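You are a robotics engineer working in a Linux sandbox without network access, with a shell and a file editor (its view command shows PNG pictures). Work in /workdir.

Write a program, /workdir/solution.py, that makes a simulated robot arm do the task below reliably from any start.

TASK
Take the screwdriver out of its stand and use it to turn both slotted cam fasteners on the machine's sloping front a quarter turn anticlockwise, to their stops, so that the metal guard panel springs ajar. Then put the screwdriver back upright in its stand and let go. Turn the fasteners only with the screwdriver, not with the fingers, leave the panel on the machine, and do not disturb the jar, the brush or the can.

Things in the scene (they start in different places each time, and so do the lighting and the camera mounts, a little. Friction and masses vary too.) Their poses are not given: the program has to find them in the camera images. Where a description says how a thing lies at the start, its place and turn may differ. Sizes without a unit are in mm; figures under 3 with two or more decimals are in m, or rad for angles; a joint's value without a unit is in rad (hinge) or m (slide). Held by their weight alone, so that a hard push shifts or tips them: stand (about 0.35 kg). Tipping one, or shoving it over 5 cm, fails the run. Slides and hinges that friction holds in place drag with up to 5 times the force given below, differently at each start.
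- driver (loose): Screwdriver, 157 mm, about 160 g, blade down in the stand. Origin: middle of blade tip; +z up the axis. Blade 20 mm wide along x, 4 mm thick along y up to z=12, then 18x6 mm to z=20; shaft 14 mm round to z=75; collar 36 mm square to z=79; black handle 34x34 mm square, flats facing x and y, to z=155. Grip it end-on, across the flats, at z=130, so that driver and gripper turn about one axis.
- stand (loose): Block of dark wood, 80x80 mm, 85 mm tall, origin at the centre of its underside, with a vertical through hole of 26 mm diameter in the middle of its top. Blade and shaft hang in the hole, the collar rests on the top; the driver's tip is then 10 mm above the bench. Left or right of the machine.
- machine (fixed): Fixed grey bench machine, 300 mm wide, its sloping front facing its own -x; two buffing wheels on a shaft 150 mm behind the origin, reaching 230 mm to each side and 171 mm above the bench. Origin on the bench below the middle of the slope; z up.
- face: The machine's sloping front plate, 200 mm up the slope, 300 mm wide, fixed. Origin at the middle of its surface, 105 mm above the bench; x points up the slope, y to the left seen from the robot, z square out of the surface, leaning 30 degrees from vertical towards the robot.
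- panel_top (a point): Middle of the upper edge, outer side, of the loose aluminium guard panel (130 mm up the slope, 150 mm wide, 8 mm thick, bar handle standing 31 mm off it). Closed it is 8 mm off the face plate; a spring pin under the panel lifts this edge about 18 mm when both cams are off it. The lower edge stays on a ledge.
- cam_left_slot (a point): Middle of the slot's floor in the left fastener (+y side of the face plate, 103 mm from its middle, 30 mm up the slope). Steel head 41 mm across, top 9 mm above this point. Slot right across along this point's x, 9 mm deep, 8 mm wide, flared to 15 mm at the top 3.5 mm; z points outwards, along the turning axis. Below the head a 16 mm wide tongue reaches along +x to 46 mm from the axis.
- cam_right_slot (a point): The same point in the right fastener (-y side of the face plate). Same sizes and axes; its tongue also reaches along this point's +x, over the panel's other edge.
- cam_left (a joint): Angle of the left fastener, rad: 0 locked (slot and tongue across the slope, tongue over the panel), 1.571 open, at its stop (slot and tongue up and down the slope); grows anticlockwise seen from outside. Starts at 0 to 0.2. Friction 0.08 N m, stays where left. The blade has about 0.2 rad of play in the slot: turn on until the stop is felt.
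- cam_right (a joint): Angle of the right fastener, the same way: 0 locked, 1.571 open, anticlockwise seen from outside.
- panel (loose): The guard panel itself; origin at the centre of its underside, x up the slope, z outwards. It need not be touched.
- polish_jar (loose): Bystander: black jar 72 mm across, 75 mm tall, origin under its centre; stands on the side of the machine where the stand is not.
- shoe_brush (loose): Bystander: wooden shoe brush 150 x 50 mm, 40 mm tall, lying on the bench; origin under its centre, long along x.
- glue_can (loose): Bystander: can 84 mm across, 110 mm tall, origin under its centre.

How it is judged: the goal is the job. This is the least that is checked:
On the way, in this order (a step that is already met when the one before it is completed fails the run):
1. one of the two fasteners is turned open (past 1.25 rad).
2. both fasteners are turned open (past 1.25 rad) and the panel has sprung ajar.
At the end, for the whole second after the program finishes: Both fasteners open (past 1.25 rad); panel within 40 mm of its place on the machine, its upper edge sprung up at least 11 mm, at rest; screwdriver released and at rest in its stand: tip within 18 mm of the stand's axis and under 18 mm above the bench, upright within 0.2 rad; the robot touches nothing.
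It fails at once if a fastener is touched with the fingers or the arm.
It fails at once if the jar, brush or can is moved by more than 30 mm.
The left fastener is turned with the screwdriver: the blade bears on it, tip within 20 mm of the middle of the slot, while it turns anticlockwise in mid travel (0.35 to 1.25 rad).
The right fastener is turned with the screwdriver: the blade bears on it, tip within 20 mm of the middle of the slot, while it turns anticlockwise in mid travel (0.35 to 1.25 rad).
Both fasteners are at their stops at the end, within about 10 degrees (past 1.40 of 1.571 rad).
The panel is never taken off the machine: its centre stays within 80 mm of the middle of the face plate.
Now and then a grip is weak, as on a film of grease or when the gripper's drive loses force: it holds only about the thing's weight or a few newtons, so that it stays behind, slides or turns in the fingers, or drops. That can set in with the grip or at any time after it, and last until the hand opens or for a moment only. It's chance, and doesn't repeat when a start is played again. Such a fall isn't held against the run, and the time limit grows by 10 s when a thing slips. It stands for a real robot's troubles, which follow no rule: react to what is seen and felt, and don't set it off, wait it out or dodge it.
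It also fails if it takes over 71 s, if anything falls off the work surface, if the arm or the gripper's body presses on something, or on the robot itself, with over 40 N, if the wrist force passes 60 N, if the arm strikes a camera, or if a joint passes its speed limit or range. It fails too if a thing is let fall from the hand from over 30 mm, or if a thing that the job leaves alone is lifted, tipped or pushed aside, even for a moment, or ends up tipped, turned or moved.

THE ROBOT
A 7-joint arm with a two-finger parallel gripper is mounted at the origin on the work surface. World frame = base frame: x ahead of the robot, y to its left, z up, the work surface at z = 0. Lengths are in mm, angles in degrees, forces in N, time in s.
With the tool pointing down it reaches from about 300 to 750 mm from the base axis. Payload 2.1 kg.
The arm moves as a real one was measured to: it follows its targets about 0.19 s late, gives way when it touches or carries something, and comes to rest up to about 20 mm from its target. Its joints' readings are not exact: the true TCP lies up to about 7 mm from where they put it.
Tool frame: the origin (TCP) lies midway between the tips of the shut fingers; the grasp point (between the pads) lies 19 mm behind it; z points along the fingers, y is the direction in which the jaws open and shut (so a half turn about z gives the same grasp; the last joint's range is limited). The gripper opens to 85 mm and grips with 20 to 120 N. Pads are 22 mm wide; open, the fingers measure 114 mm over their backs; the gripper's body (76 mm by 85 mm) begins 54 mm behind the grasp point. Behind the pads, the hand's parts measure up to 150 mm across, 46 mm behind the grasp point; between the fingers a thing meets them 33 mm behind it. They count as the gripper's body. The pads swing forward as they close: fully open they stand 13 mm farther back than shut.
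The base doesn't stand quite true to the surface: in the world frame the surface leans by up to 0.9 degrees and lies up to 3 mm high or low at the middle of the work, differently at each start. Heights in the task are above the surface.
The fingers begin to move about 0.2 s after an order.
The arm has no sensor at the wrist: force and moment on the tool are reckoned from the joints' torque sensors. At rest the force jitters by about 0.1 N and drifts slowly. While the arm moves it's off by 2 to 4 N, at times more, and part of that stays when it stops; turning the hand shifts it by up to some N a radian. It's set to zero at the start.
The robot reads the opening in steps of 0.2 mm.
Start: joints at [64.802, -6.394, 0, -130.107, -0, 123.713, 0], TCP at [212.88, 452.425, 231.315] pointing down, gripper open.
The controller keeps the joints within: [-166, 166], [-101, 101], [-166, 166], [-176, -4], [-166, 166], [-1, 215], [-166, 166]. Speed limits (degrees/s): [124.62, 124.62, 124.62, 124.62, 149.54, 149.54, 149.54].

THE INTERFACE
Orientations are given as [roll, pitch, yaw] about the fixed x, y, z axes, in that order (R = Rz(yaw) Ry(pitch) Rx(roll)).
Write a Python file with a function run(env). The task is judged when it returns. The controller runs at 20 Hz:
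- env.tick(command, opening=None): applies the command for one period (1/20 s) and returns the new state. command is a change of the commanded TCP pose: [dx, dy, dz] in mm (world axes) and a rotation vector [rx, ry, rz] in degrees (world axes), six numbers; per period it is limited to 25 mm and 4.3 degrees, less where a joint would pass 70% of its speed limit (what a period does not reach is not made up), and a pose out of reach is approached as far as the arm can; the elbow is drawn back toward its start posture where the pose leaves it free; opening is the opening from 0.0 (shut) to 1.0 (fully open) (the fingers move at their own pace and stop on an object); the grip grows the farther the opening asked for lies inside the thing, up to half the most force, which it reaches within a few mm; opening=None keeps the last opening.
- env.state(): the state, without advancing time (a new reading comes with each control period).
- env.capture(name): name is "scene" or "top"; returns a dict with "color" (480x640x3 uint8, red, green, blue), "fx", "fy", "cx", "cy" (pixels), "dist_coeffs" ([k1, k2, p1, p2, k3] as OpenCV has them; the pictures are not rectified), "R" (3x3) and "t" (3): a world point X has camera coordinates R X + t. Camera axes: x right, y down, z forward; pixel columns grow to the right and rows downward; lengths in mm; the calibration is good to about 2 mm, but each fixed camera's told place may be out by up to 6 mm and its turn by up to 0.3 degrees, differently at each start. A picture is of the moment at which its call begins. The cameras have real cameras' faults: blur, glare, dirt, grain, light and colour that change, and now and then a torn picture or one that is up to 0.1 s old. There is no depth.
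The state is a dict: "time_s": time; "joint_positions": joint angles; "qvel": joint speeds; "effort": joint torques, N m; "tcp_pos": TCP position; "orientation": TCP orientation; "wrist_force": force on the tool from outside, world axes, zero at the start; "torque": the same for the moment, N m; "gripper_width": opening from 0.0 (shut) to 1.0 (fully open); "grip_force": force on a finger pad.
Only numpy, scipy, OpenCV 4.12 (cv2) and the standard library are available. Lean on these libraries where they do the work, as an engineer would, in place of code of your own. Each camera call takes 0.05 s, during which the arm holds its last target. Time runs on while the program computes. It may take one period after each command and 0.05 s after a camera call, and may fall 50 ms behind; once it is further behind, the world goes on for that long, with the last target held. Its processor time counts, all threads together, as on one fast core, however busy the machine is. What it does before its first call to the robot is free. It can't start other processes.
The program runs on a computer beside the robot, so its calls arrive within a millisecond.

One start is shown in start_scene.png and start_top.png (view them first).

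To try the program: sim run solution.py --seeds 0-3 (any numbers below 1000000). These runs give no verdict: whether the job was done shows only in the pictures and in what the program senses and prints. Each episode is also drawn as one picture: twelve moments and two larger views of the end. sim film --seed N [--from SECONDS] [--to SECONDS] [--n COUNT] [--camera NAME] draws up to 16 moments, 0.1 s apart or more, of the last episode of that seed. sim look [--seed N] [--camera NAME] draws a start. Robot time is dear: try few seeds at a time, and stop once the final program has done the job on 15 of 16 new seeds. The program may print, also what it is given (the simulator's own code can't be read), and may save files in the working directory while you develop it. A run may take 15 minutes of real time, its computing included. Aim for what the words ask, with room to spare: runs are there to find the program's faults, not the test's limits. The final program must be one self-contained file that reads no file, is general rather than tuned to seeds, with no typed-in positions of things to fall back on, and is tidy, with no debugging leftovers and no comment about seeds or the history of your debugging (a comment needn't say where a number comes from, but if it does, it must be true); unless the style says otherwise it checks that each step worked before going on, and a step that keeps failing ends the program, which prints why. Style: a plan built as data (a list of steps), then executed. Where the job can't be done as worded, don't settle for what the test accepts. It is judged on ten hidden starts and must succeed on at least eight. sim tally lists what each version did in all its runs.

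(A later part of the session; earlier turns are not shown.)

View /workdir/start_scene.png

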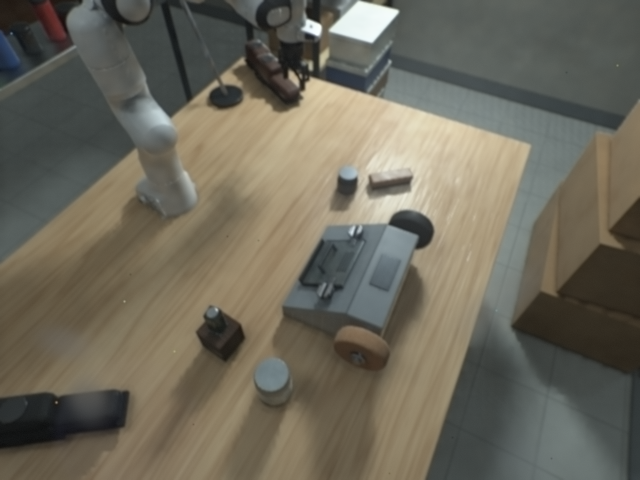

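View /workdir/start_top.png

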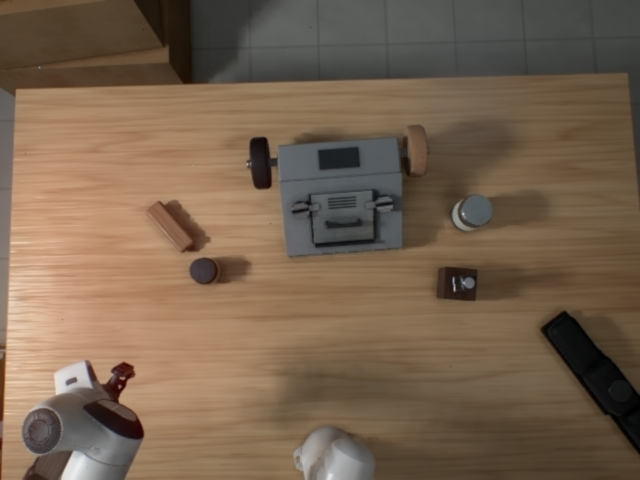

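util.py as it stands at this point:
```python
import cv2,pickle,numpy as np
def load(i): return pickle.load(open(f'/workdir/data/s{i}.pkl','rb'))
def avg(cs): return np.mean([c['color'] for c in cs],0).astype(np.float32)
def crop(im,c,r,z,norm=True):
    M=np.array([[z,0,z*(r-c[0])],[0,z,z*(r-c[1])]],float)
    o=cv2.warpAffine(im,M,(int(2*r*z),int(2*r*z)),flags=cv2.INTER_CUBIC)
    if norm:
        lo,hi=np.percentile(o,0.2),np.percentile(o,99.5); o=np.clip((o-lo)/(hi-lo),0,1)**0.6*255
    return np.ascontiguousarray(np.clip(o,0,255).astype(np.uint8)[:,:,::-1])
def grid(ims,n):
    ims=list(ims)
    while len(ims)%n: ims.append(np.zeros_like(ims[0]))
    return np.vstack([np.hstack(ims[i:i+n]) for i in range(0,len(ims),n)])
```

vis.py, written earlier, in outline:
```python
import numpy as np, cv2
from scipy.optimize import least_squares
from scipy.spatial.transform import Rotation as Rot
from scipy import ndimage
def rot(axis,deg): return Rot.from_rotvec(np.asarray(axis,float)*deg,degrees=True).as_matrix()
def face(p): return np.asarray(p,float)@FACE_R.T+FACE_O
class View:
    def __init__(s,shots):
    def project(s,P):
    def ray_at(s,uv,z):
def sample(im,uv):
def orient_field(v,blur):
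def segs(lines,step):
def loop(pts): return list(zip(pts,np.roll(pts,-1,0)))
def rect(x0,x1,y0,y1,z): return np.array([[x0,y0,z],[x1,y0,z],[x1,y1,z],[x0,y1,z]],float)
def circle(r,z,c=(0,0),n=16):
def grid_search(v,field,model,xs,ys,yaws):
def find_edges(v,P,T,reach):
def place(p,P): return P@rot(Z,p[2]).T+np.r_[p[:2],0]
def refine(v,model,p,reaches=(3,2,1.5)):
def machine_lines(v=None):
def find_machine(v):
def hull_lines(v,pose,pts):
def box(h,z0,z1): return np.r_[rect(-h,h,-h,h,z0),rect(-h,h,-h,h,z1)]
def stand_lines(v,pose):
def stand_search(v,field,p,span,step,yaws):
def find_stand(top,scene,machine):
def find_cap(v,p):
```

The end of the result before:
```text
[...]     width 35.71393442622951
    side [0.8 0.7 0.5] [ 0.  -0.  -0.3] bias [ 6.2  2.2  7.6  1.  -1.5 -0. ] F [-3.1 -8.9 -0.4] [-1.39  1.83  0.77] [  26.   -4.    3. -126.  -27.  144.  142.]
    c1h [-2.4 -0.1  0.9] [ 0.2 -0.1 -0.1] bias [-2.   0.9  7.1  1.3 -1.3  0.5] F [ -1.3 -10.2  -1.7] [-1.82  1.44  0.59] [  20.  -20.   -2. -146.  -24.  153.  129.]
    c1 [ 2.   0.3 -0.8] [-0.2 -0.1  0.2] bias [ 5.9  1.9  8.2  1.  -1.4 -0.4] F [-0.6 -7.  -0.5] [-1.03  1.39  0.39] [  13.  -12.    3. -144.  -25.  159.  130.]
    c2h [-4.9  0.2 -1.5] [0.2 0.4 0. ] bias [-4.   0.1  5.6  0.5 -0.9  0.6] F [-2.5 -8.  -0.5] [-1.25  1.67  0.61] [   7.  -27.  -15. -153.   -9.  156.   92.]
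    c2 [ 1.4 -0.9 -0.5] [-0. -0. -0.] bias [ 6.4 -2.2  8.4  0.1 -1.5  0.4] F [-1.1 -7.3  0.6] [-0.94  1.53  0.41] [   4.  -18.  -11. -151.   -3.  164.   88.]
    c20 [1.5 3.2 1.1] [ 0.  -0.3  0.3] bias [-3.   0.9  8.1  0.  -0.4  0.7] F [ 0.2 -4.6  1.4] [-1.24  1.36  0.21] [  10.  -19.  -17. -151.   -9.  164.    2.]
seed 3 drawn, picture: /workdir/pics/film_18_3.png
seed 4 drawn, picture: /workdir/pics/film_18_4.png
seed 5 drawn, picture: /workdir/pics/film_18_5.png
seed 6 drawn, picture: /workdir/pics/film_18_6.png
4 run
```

```bash
cd /workdir; ls data; cat > t5.py <<'E'
from util import *; from vis import *
ims=[]
for f in ('518','559','586'):
    d=pickle.load(open(f'data/e2_{f}.pkl','rb'))
    for cam in ('top','scene'):
      for sh in d['shots']:
        if sh['tag'] not in ('lift','side','c1h','c1','c2h','c2'): continue
        v=View(sh[cam]); R=Rot.from_euler('xyz',sh['st']['orientation'],degrees=True).as_matrix(); tip=sh['st']['tcp_pos']+111*R[:,2]
        cc=v.project(tip-40*R[:,2]); im=crop(v.rgb,cc,40,4)
        cv2.circle(im,tuple(((v.project(tip)-cc+40)*4).round().astype(int)),2,(0,255,0),-1); ims.append(im)
cv2.imwrite('z.png',grid(ims,6))
np.set_printoptions(precision=1,suppress=True,linewidth=200)
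d=pickle.load(open(f'data/e2_586.pkl','rb'))
for l in d['log'][::2]:
    if l['tag'][:2] in('c2','to'): print('%.2f'%l['time_s'],l['tag'],l['e'],l['cp']-l['gp'],l['wrist_force'],l['qvel'])
E
python3 t5.py
```

View /workdir/z.png

```text
e1_587.pkl
e2_518.pkl
e2_560.pkl
e2_576.pkl
e2_586.pkl
s0.pkl
s1.pkl
s10.pkl
s11.pkl
s2.pkl
s3.pkl
s4.pkl
s5.pkl
s6.pkl
s7.pkl
s8.pkl
s9.pkl
Traceback (most recent call last):
  File "/workdir/t5.py", line 4, in <module>
    d=pickle.load(open(f'data/e2_{f}.pkl','rb'))
                  ~~~~^^^^^^^^^^^^^^^^^^^^^^^^^
FileNotFoundError: [Errno 2] No such file or directory: 'data/e2_559.pkl'
```

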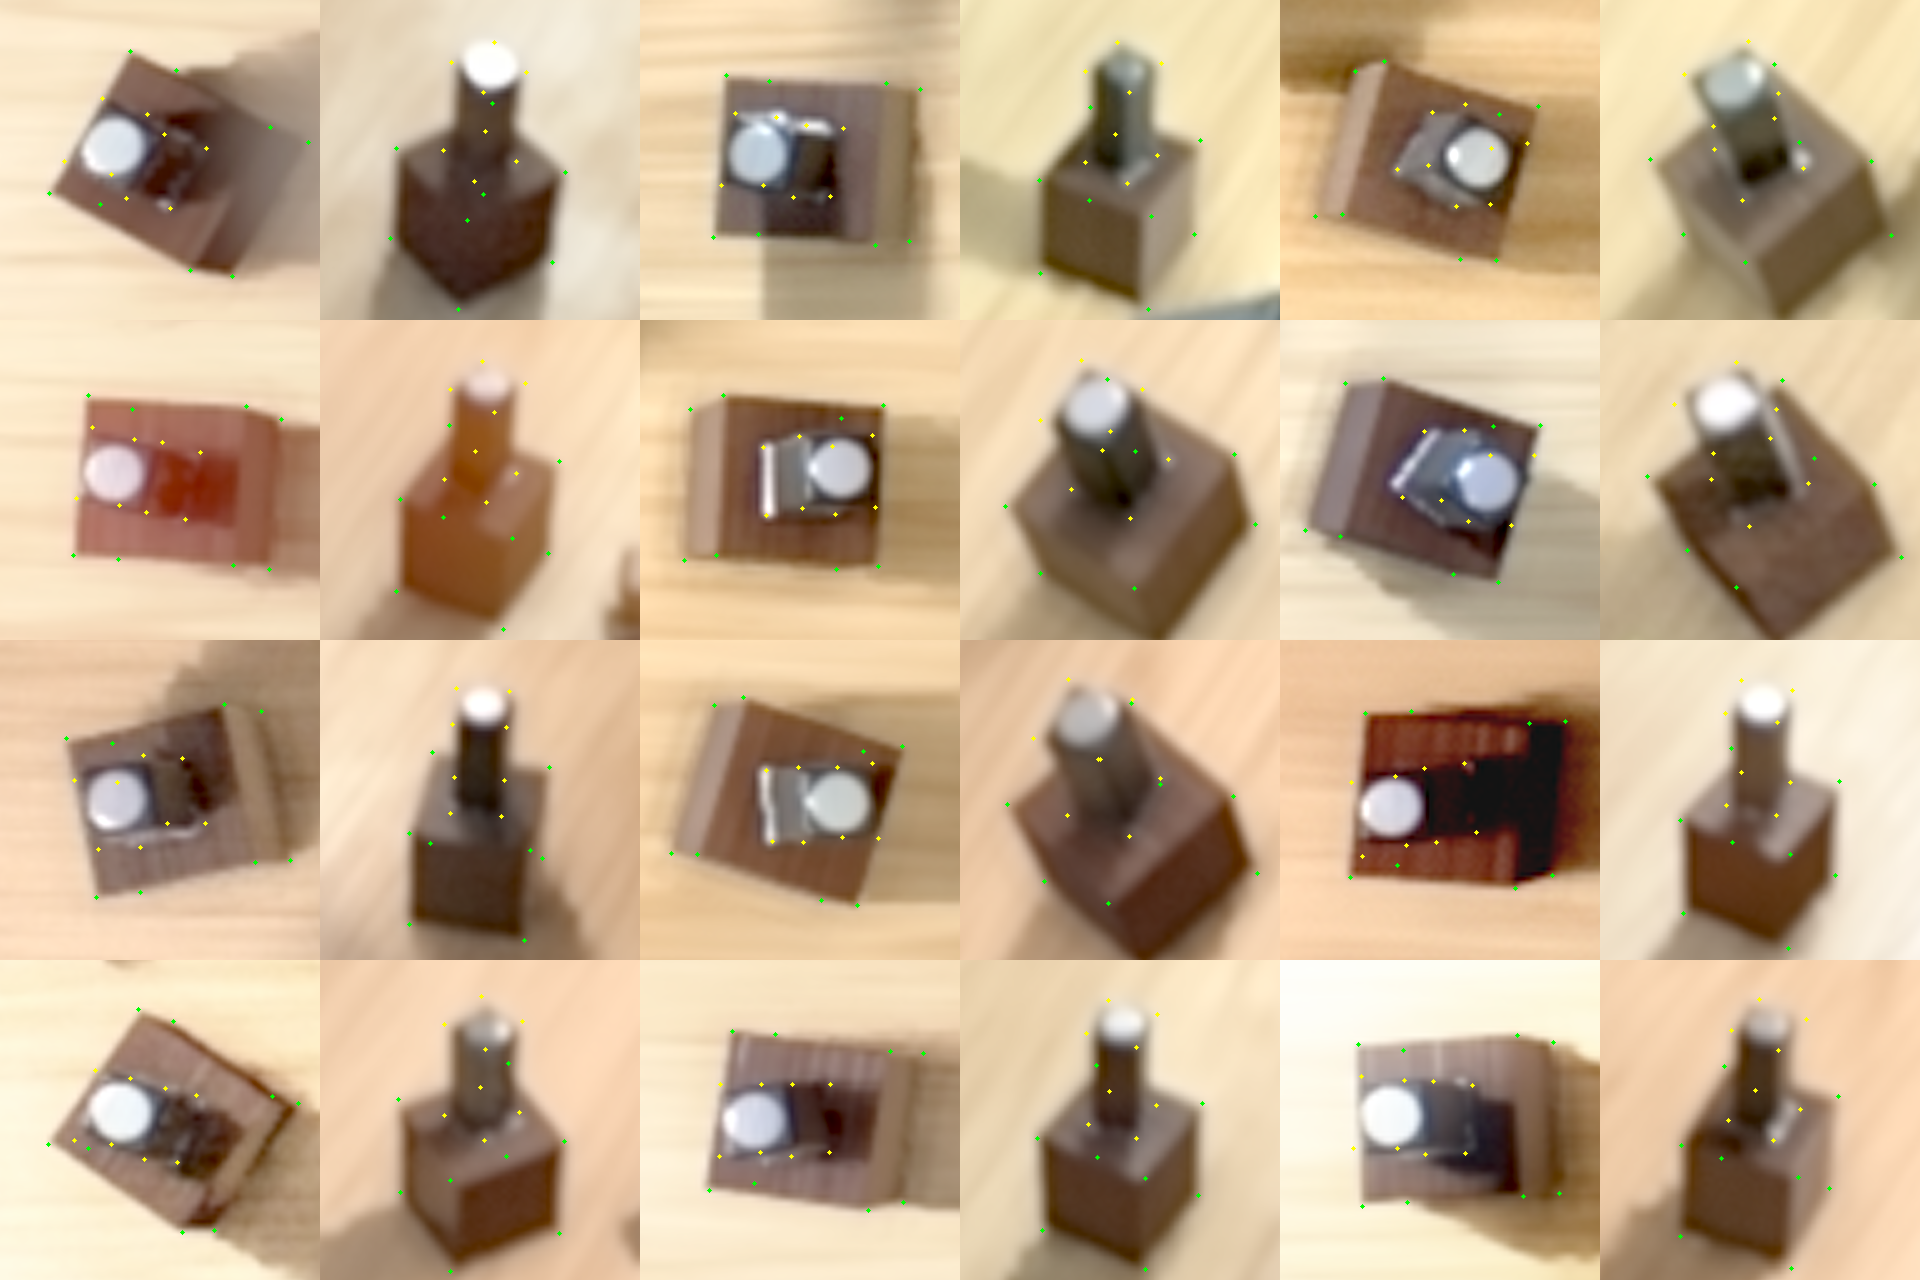

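```bash
cd /workdir; sed -i "s/'559'/'560'/" t5.py; python3 t5.py
```

View /workdir/z.png

```text
16.03 c2h [-2.  -0.3  0.8  0.2  0.1 -0.2] [5.9 1.9 8.2] [-0.4 -7.2 -0.5] [-0.2 -0.   0.2 -0.  -0.   0.1  0. ]
16.13 c2h [-2.1  0.   0.8  0.2  0.1 -0.2] [5.9 1.9 8.2] [-0.6 -7.1 -0.4] [-0.4  0.  -0.  -0.1 -0.  -0.1  0. ]
16.23 c2h [-2.3 -0.2  1.   0.2  0.1 -0.1] [5.9 1.9 8.2] [-0.8 -7.  -0.1] [-2.3 -0.   0.   0.   1.1  0.  -0.1]
16.33 c2h [-3.5 -2.8  1.8  0.2  0.1  0.2] [5.9 1.9 8.2] [-1.6 -6.7 -0.4] [-3.4 -0.5 -1.9 -0.   4.4  0.  -3.5]
16.43 c2h [-6.2 -6.7  2.8 -0.   0.   0.7] [5.9 1.9 8.2] [-0.9 -6.6 -0.6] [ -1.4  -3.1  -9.3  -1.4   9.9  -0.  -17.8]
16.53 c2h [-9.6 -9.4  3.2 -0.1 -0.1  0.8] [5.9 1.9 8.2] [-0.9 -6.8 -0.6] [ -1.   -7.5 -15.2  -5.1  12.4  -0.  -26.6]
16.63 c2h [-12.4  -9.7   3.5  -0.   -0.2   0.9] [5.9 1.9 8.2] [ 0.7 -7.6 -2.1] [ -1.3 -11.4 -18.7  -8.2  13.   -0.1 -31.4]
16.73 c2h [-14.1  -8.7   3.4   0.   -0.3   1. ] [5.9 1.9 8.2] [-0.3 -9.4 -1.4] [ -1.5 -13.9 -20.7  -9.7  13.1  -0.  -34. ]
16.83 c2h [-14.8  -7.5   3.    0.1  -0.3   1.1] [5.9 1.9 8.2] [-2.5 -9.5 -1.6] [ -1.7 -14.9 -21.7  -9.8  12.6   0.  -35. ]
16.93 c2h [-15.1  -6.6   2.3   0.1  -0.2   1.1] [5.9 1.9 8.2] [-2.4 -8.1 -1.2] [ -2.2 -14.6 -21.9  -9.   11.8  -0.  -34.9]
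17.03 c2h [-15.   -6.    1.6   0.   -0.    1.1] [5.9 1.9 8.2] [-0.9 -8.9 -1.8] [ -2.8 -13.4 -21.2  -7.5  10.8  -0.  -34. ]
17.13 c2h [-14.9  -5.4   0.9  -0.    0.2   1.1] [5.9 1.9 8.2] [-1.2 -7.6 -1.6] [ -3.5 -11.7 -19.6  -5.8   9.9   0.  -32. ]
17.23 c2h [-14.8  -4.8   0.3  -0.1   0.4   1.1] [5.9 1.9 8.2] [-2.8 -7.3 -1.5] [ -3.9  -9.7 -17.2  -4.2   9.    0.  -29.1]
17.33 c2h [-14.8  -4.1  -0.3  -0.1   0.7   1.1] [5.9 1.9 8.2] [-2.3 -6.7 -2.5] [ -4.2  -7.5 -13.9  -2.5   8.1  -1.1 -25.2]
17.43 c2h [-14.5  -3.4  -0.6  -0.1   0.9   1.1] [5.9 1.9 8.2] [-1.9 -6.8 -1.1] [ -4.3  -5.7  -9.8  -1.1   7.3  -2.6 -20.4]
17.53 c2h [-13.9  -2.7  -0.9  -0.1   1.    1.1] [5.9 1.9 8.2] [-1.8 -7.8 -1.4] [ -4.3  -3.8  -4.9  -0.4   6.5  -2.2 -14.6]
17.63 c2hw [-13.4  -2.   -1.3  -0.1   1.    1.2] [5.9 1.9 8.2] [-2.7 -7.3 -2.3] [-4.  -2.   0.2 -0.4  5.2 -0.9 -8.1]
17.73 c2hs [-12.9  -1.   -1.8  -0.2   1.    1.2] [-9.8  1.7  5.4] [-2.5 -7.2 -2.5] [-0.8 -0.4  0.  -0.3  4.  -0.  -4.1]
17.83 c2hs [-12.3  -0.4  -1.6  -0.2   1.    1.1] [-15.1   1.1   5.8] [-0.8 -7.4 -3.2] [ -0.6  -5.8  -0.   -3.7   4.2 -15.6 -14.9]
17.93 c2hs [-5.8 -0.4  2.2  0.  -0.2  0.2] [-6.1  0.8 13.3] [-1.9 -7.  -2.7] [ -2.9 -10.7   0.4  -7.1   3.9  -7.   -8.6]
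18.03 c2hs [ 0.2  0.1  2.3 -0.  -0.5 -0.1] [-3.7  1.8  9.6] [-2.8 -7.9 -3. ] [-5.1 -8.2  4.2 -2.5  3.9  0.1 -0.1]
18.13 c2hs [ 1.4  0.5 -2.3 -0.3  0.   0.1] [-5.5  2.1  1.6] [-2.6 -7.7 -1.5] [-5.1 -2.   6.8 -0.4  1.7  0.  -0.5]
18.23 c2hs [ 1.5 -0.3 -4.2 -0.2  0.2  0.1] [-4.7  0.2  1.9] [-2.1 -6.8 -0.9] [-3.   0.4  4.7 -3.8  3.2 -0.1 -3.3]
18.33 c2hs [ 3.5 -1.9 -0.8 -0.1 -0.1 -0.1] [ 0.5 -2.7  8.1] [-3.  -7.3 -1.3] [-2.2  1.   1.7 -1.9  5.4  0.  -4.2]
18.43 c2hs [ 4.8 -1.9  1.7 -0.2 -0.4 -0.2] [-4.   0.1  5.6] [-2.3 -7.5 -1. ] [-4.3 -0.1  2.3  0.2  3.4 -0.2 -3.4]
18.73 c2 [ 4.9 -0.2  1.5 -0.2 -0.4 -0. ] [-4.   0.1  5.6] [-2.4 -7.7 -1. ] [-0.1 -0.   0.8  0.   0.4  0.1  0. ]
18.83 c2 [ 4.8 -0.7  0.8 -0.2 -0.3 -0. ] [-4.   0.1  5.6] [-2.5 -7.9 -0.8] [-0.6  0.1  0.9  0.   2.2 -0.  -1.4]
18.93 c2 [ 5.2 -1.1  0.2 -0.2 -0.4 -0.1] [-4.   0.1  5.6] [-2.7 -7.8 -0.3] [-1.2  2.4  1.4 -0.   4.3  0.5 -3.4]
19.03 c2 [ 7.7 -1.4 -2.8 -0.3 -0.5 -0.1] [-4.   0.1  5.6] [-2.9 -7.7 -0.3] [-0.6  8.3  0.6 -0.4  5.4  9.6 -4.4]
19.13 c2 [ 9.7 -1.7 -6.3 -0.4 -0.4 -0.1] [-4.   0.1  5.6] [-1.7 -6.9 -0.5] [-0.  14.5  0.  -0.3  6.2 15.4 -4.8]
19.23 c2 [10.9 -1.8 -7.8 -0.4 -0.3 -0.2] [-4.   0.1  5.6] [-0.7 -6.8 -0.2] [-0.  17.6  0.2 -0.   6.3 16.7 -4.7]
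19.33 c2w [11.4 -1.9 -6.3 -0.4 -0.4 -0.2] [-4.   0.1  5.6] [-0.4 -6.8 -0.3] [-0.  15.8  0.6  0.   5.4 13.4 -3.7]
19.43 c2w [11.3 -2.  -2.3 -0.4 -0.6 -0.2] [-4.   0.1  5.6] [-0.  -7.9 -0. ] [-1.3  9.7  2.1 -0.   3.7  6.8 -2.1]
19.53 c2s [10.5 -2.2  2.9 -0.4 -0.9 -0.2] [11.1 -3.4 13.7] [-1.7 -7.7 -1.5] [-2.8  4.   3.3  0.7  2.1  5.8 -1. ]
19.63 c2s [ 8.  -1.9  3.2 -0.3 -0.6 -0.1] [10.2 -3.2  9.8] [-1.1 -8.2 -1. ] [-3.9  4.6  4.   7.2  1.2  6.4 -0.3]
19.73 c2s [ 1.8 -0.3 -1.7 -0.   0.3  0. ] [ 3.8 -1.2  1.9] [-0.4 -9.   1.3] [-2.8  4.1  3.   4.9  3.3 -0.3 -2.5]
19.83 c2s [-1.   0.5 -2.7  0.   0.4  0. ] [ 5.  -1.2  4.5] [-0.9 -8.8  1.2] [-1.6  3.9  2.3  0.1  3.2  0.1 -2.2]
19.93 c2s [-0.6  0.2  0.5  0.   0.   0. ] [ 6.7 -2.2 10. ] [-0.7 -8.2  0.6] [-1.8  2.3  2.7  0.   2.6 -0.1 -1.4]
20.03 c2s [-0.3 -0.3  2.4  0.  -0.2 -0. ] [ 6.5 -2.7 10.8] [-1.1 -7.7  0.9] [-2.6  0.1  2.8  0.9  2.1 -0.1 -1.5]
20.13 c2s [-0.9 -0.1  1.5  0.  -0.1  0. ] [ 4.8 -1.9  8.9] [-0.9 -7.3  0.8] [-2.7  0.   2.3  1.1  2.3  0.  -2.3]
20.23 c2s [-1.4  0.6  0.6  0.   0.   0. ] [ 6.4 -2.2  8.4] [-1.1 -7.3  0.6] [-2.3 -0.1  2.3 -0.   2.1  0.  -1.7]
20.53 c20 [-1.5  0.6  0.3  0.   0.   0. ] [ 6.4 -2.2  8.4] [-1.4 -7.3  0.9] [-0.1 -0.   0.2 -0.   0.2  0.  -0.6]
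20.63 c20 [-1.5  0.5  0.3  0.1  0.  -0. ] [ 6.4 -2.2  8.4] [-1.3 -7.6  0.8] [-0.3  0.   0.4  0.   0.3 -0.1 -6.4]
20.73 c20 [-1.5  0.5  0.3  0.1  0.  -0. ] [ 6.4 -2.2  8.4] [-1.2 -7.3  0.4] [ -0.    0.    0.    0.    0.    0.  -15.1]
20.83 c20 [-1.5  0.5  0.3 -0.1  0.   0.2] [ 6.4 -2.2  8.4] [-1.  -7.1  0.5] [ -0.    0.1  -0.   -0.1  -0.   -0.  -24.5]
20.93 c20 [-1.5  0.5  0.3 -0.3  0.   0.5] [ 6.4 -2.2  8.4] [-1.2 -7.7 -0.3] [  0.   -0.   -0.    0.    0.   -0.  -33.2]
21.03 c20 [-1.5  0.5  0.3 -0.5  0.1  0.9] [ 6.4 -2.2  8.4] [-1.2 -8.1 -0.7] [  0.1   0.   -0.7   0.    0.1  -0.  -41.2]
21.13 c20 [-1.4  1.   0.3 -0.7  0.1  1.3] [ 6.4 -2.2  8.4] [-0.1 -8.9 -0.7] [  3.8  -0.   -5.2  -0.   -1.6   0.  -47.9]
21.23 c20 [-1.3  1.9  0.6 -0.9  0.1  1.7] [ 6.4 -2.2  8.4] [ 0.  -8.1 -0.8] [  7.3   0.   -8.8   0.   -6.3  -0.1 -50.4]
21.33 c20 [-1.2  2.4  1.  -1.1  0.   1.9] [ 6.4 -2.2  8.4] [ 0.5 -8.4 -0. ] [  8.8  -0.  -10.   -0.   -7.9  -0.  -53.5]
21.43 c20 [-1.   2.6  1.6 -1.2 -0.   2.1] [ 6.4 -2.2  8.4] [ 0.  -8.2  1.2] [  9.3  -0.  -10.3   0.   -8.4   0.  -56.4]
21.53 c20 [-1.   2.6  2.2 -1.3 -0.1  2.3] [ 6.4 -2.2  8.4] [-0.9 -7.2  1.1] [  9.4  -0.  -10.3   0.1  -8.5   0.2 -58.3]
21.63 c20 [-1.1  2.6  2.7 -1.4 -0.1  2.4] [ 6.4 -2.2  8.4] [ 1.8 -6.3  1.1] [  9.2   0.  -10.2   0.4  -8.4   0.3 -59.2]
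21.73 c20 [-1.3  2.6  2.9 -1.4 -0.1  2.4] [ 6.4 -2.2  8.4] [ 0.9 -6.6  2.3] [  8.8   0.   -9.9   0.5  -8.    0.2 -58.9]
21.83 c20 [-1.5  2.8  3.2 -1.4 -0.1  2.5] [ 6.4 -2.2  8.4] [ 1.7 -6.   0.7] [  8.2  -0.   -9.1   0.4  -7.4   0.1 -57.6]
21.93 c20 [-1.8  2.8  3.4 -1.4 -0.1  2.5] [ 6.4 -2.2  8.4] [ 1.4 -5.   0.9] [  7.4   0.   -8.2   0.5  -6.5   0.1 -55.1]
22.03 c20 [-2.1  2.9  3.6 -1.4 -0.1  2.4] [ 6.4 -2.2  8.4] [ 1.4 -4.2  0.6] [  6.4  -0.2  -7.    0.4  -5.5   0.  -51.5]
22.13 c20 [-2.2  2.9  3.7 -1.4 -0.1  2.3] [ 6.4 -2.2  8.4] [ 0.6 -3.4  1.4] [  5.1  -0.3  -5.6   0.2  -4.3  -0.  -46.8]
22.23 c20 [-2.3  2.8  3.8 -1.3 -0.   2.2] [ 6.4 -2.2  8.4] [ 0.2 -3.5  2.4] [  3.6  -0.4  -3.8   0.   -2.8   0.  -41. ]
22.33 c20 [-2.4  2.7  3.8 -1.2 -0.   2.1] [ 6.4 -2.2  8.4] [-0.1 -2.8  1.5] [  1.8  -0.3  -1.9   0.   -1.2  -0.  -34.1]
22.43 c20 [-2.4  2.5  3.7 -1.2 -0.   1.9] [ 6.4 -2.2  8.4] [ 0.4 -3.7  1.1] [  0.1  -0.1  -0.   -0.   -0.1   0.  -25.9]
22.53 c20w [-2.4  2.5  3.6 -1.  -0.   1.6] [ 6.4 -2.2  8.4] [-0.3 -3.1  0.7] [ -0.    0.   -0.1  -0.    0.   -0.1 -15.8]
22.63 c20w [-2.4  2.5  3.6 -0.8 -0.   1.3] [ 6.4 -2.2  8.4] [-0.4 -3.  -0.3] [ 0.  -0.   0.   0.   0.   0.  -7.1]
22.73 c20s [-2.4  2.5  3.6 -0.6 -0.   0.8] [ 2.8  1.5 13.8] [-0.2 -3.5 -1. ] [-0.  -0.4  0.7 -0.   0.1 -0.1 -6.1]
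22.83 c20s [-2.6  1.6  2.9 -0.2  0.   0.2] [ 1.   0.3 13.7] [-0.1 -2.5  0. ] [-2.8 -2.9  6.7 -0.  -0.1 -0.  -2.1]
22.93 c20s [-3.4 -1.3 -0.   0.   0.3 -0.3] [-1.8 -4.3  9.2] [-0.1 -2.6  1. ] [-6.  -2.7  7.5  0.  -0.   0.1  0. ]
23.03 c20s [-3.9 -2.  -2.9  0.2  0.6 -0.4] [-3.7 -3.   6. ] [ 0.1 -3.   1.6] [-6.6  0.   2.9 -0.2  0.  -0.  -0. ]
23.13 c20s [-3.3  1.2 -3.1  0.3  0.6 -0.1] [-3.8  3.4  6.8] [ 0.4 -4.1  0.7] [-5.2  0.   2.7 -2.   3.1 -0.  -2.2]
23.23 c20s [-1.7  3.2 -1.5  0.2  0.4  0.1] [-2.7  4.2  8.5] [ 0.4 -4.9  1.5] [-2.   0.   5.8 -1.2  5.8  0.  -2.6]
23.33 c20s [-1.2  0.3 -0.7  0.1  0.3 -0. ] [-4.2 -2.2  7.5] [ 0.3 -4.9  1.2] [-0.9  0.1  5.7 -0.   5.8 -0.1 -2.4]
23.43 c20s [-1.5 -3.2 -1.  -0.   0.3 -0.2] [-3.   0.9  8.1] [ 0.2 -4.6  1.4] [-3.8  0.1  2.9 -0.   3.7 -0.1 -4. ]
23.73 touch [-1.3 -0.6 -1.6  0.1  0.4 -0.1] [-3.   0.9  8.1] [ 0.  -5.   1.6] [-0.3 -0.   0.6  0.   1.  -0.  -0.4]
23.83 touch [-1.3 -0.7 -1.6  0.1  0.4 -0.2] [-3.   0.9  8.1] [ 0.2 -4.8  1.4] [-1.6 -0.   2.2 -0.2  3.7  0.  -2.7]
23.93 touch [-0.5 -1.2 -3.   0.   0.4 -0.2] [-3.   0.9  8.1] [ 0.5 -5.3  0.9] [-2.6  0.   3.2 -0.5  4.3 -0.1 -3.2]
24.03 touch [ 0.5 -1.5 -4.1 -0.   0.3 -0.2] [-3.   0.9  8.1] [ 0.6 -5.1  1.2] [-2.8  0.2  3.3 -0.6  4.3 -0.  -3.4]
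24.13 touch [ 1.6 -1.8 -4.9 -0.1  0.3 -0.2] [-3.   0.9  8.1] [ 0.6 -5.4  1.3] [-2.7  1.   3.1 -0.2  4.3 -0.  -3.2]
24.23 touch [ 2.6 -1.9 -5.2 -0.1  0.2 -0.3] [-3.   0.9  8.1] [ 0.6 -5.4  1.3] [-2.6  1.9  3.   0.1  4.2 -0.  -3.1]
24.33 touch [ 3.6 -2.  -5.1 -0.1  0.  -0.3] [-3.   0.9  8.1] [ 1.5 -5.4  0.9] [-2.5  2.2  3.  -0.   4.1  0.  -3. ]
24.43 touch [ 4.6 -2.1 -4.7 -0.2 -0.2 -0.3] [-3.   0.9  8.1] [ 1.3 -6.2  1.3] [-2.3  2.3  2.9 -0.   4.  -0.  -2.9]
24.53 touch [ 5.6 -2.3 -4.1 -0.2 -0.4 -0.3] [-3.   0.9  8.1] [ 1.4 -5.9  1.1] [-2.3  2.2  2.8  0.   3.9  0.  -2.9]
24.63 touch [ 6.6 -2.5 -3.6 -0.2 -0.6 -0.3] [-3.   0.9  8.1] [ 1.7 -5.9  0.9] [-2.2  2.1  2.7 -0.   3.8 -0.  -2.8]
24.73 touch [ 7.6 -2.7 -3.1 -0.3 -0.8 -0.3] [-3.   0.9  8.1] [ 1.  -6.   1.2] [-2.1  2.2  2.6  0.   3.7  1.3 -2.8]
24.83 touch [ 8.2 -2.8 -3.1 -0.3 -0.9 -0.3] [-3.   0.9  8.1] [ 0.9 -6.1  1.6] [-2.   2.5  2.5  0.   3.7  2.3 -2.7]
24.93 touch [ 8.5 -2.9 -3.  -0.3 -0.9 -0.3] [-3.   0.9  8.1] [ 1.2 -6.2  1.8] [-2.   2.7  2.4  0.   3.6  2.6 -2.6]
25.03 touch [ 8.8 -3.  -3.  -0.3 -0.9 -0.3] [-3.   0.9  8.1] [ 1.  -6.   1.9] [-1.8  2.8  2.3 -0.   3.5  2.6 -2.6]
25.13 touch [ 9.  -3.  -2.9 -0.3 -0.9 -0.3] [-3.   0.9  8.1] [ 1.1 -5.7  2.1] [-1.7  2.8  2.2 -0.   3.5  2.7 -2.5]
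25.23 touch [ 9.2 -3.1 -2.7 -0.3 -0.9 -0.3] [-3.   0.9  8.1] [ 0.9 -5.3  2.8] [-1.7  2.8  2.1  0.1  3.4  2.6 -2.5]
25.33 touch [ 9.5 -3.2 -2.5 -0.3 -0.9 -0.3] [-3.   0.9  8.1] [ 1.1 -4.9  2.9] [-1.6  2.7  2.1 -0.1  3.3  2.6 -2.4]
25.43 touch [ 9.7 -3.2 -2.4 -0.3 -0.9 -0.4] [-3.   0.9  8.1] [ 1.3 -4.4  2.9] [-1.5  2.7  1.9  0.   3.3  2.6 -2.4]
25.53 touch [10.  -3.3 -2.3 -0.3 -0.9 -0.4] [-3.   0.9  8.1] [ 1.8 -4.4  2.4] [-1.4  2.7  2.   0.   3.2  2.5 -2.3]
25.63 touch [10.2 -3.3 -2.2 -0.4 -0.9 -0.4] [-3.   0.9  8.1] [ 1.8 -4.1  2.1] [-1.4  2.7  1.8  0.1  3.2  2.6 -2.3]
25.73 touch [10.5 -3.4 -2.1 -0.4 -0.9 -0.4] [-3.   0.9  8.1] [ 1.6 -4.2  2.2] [-1.3  2.7  1.8 -0.   3.1  2.6 -2.3]
25.83 touch [10.8 -3.4 -1.9 -0.4 -0.9 -0.4] [-3.   0.9  8.1] [ 2.2 -4.4  2.3] [-1.2  2.6  1.7 -0.   3.1  2.5 -2.3]
25.93 touch [11.1 -3.5 -1.8 -0.4 -0.9 -0.4] [-3.   0.9  8.1] [ 1.8 -4.5  1.9] [-1.1  2.6  1.6 -0.   3.   2.5 -2.3]
26.03 touch [11.4 -3.6 -1.7 -0.4 -0.9 -0.4] [-3.   0.9  8.1] [-2.6 -4.2  6.9] [-1.2  0.   1.8  0.2  2.9  2.1 -2.2]
26.13 touch [11.5 -3.7 -3.  -0.4 -0.7 -0.4] [-3.   0.9  8.1] [-1.2 -4.3  4.8] [-1.2  0.2  1.5 -0.   2.9  0.7 -2.4]
26.23 touch [11.9 -3.7 -4.4 -0.4 -0.7 -0.4] [-3.   0.9  8.1] [-1.4 -4.3  5.2] [-1.1  0.3  1.3 -0.   2.9  1.  -2.4]
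26.33 touch [12.4 -3.7 -5.8 -0.5 -0.6 -0.4] [-3.   0.9  8.1] [-2.1 -4.6  6.2] [-1.   0.3  1.3  0.   2.8  1.2 -2.3]
26.43 touch [12.8 -3.7 -7.3 -0.5 -0.5 -0.4] [-3.   0.9  8.1] [-2.8 -4.4  7. ] [-1.   0.3  1.3  0.   2.9  1.2 -2.3]
26.53 touch [13.2 -3.8 -8.7 -0.5 -0.4 -0.4] [-3.   0.9  8.1] [-3.7 -4.5  8. ] [-0.9  0.4  1.2  0.   2.8  1.1 -2.3]
26.63 touch [ 13.6  -3.8 -10.2  -0.5  -0.3  -0.4] [-3.   0.9  8.1] [-4.5 -4.3  9. ] [-0.9  0.3  1.2  0.   2.8  1.1 -2.3]
26.73 touch [ 14.   -3.8 -11.6  -0.6  -0.2  -0.4] [-3.   0.9  8.1] [-4.9 -4.3 10.1] [-0.8  0.3  1.2 -0.   2.8  1.  -2.3]
26.83 touch [ 14.4  -3.8 -13.1  -0.6  -0.1  -0.5] [-3.   0.9  8.1] [-6.3 -4.2 11.2] [-0.8  0.2  1.1 -0.   2.7  0.6 -2.2]
26.93 touch [ 15.   -3.9 -14.4  -0.6  -0.1  -0.5] [-3.   0.9  8.1] [-7.3 -4.1 12.2] [-0.8  0.2  1.   0.   2.8  0.4 -2.3]
27.03 touch [ 15.5  -3.9 -15.8  -0.7  -0.   -0.5] [-3.   0.9  8.1] [-7.2 -4.5 12.5] [-1.   0.3  1.3  0.1  1.9  1.2 -1.5]
27.13 touch [ 15.6  -4.  -16.6  -0.7   0.1  -0.5] [-3.   0.9  8.1] [-7.1 -4.6 12.3] [-1.4  0.1  1.6  0.   1.3  0.2 -0.9]
27.23 touch [ 15.5  -4.  -16.7  -0.7   0.1  -0.5] [-3.   0.9  8.1] [-7.1 -4.5 12.3] [-1.5  0.1  1.7  0.   1.1 -0.  -0.8]
27.33 touch [ 15.5  -4.  -16.7  -0.7   0.1  -0.5] [-3.   0.9  8.1] [-7.  -4.5 12.3] [-1.5  0.   1.7 -0.   1.1 -0.  -0.8]
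```

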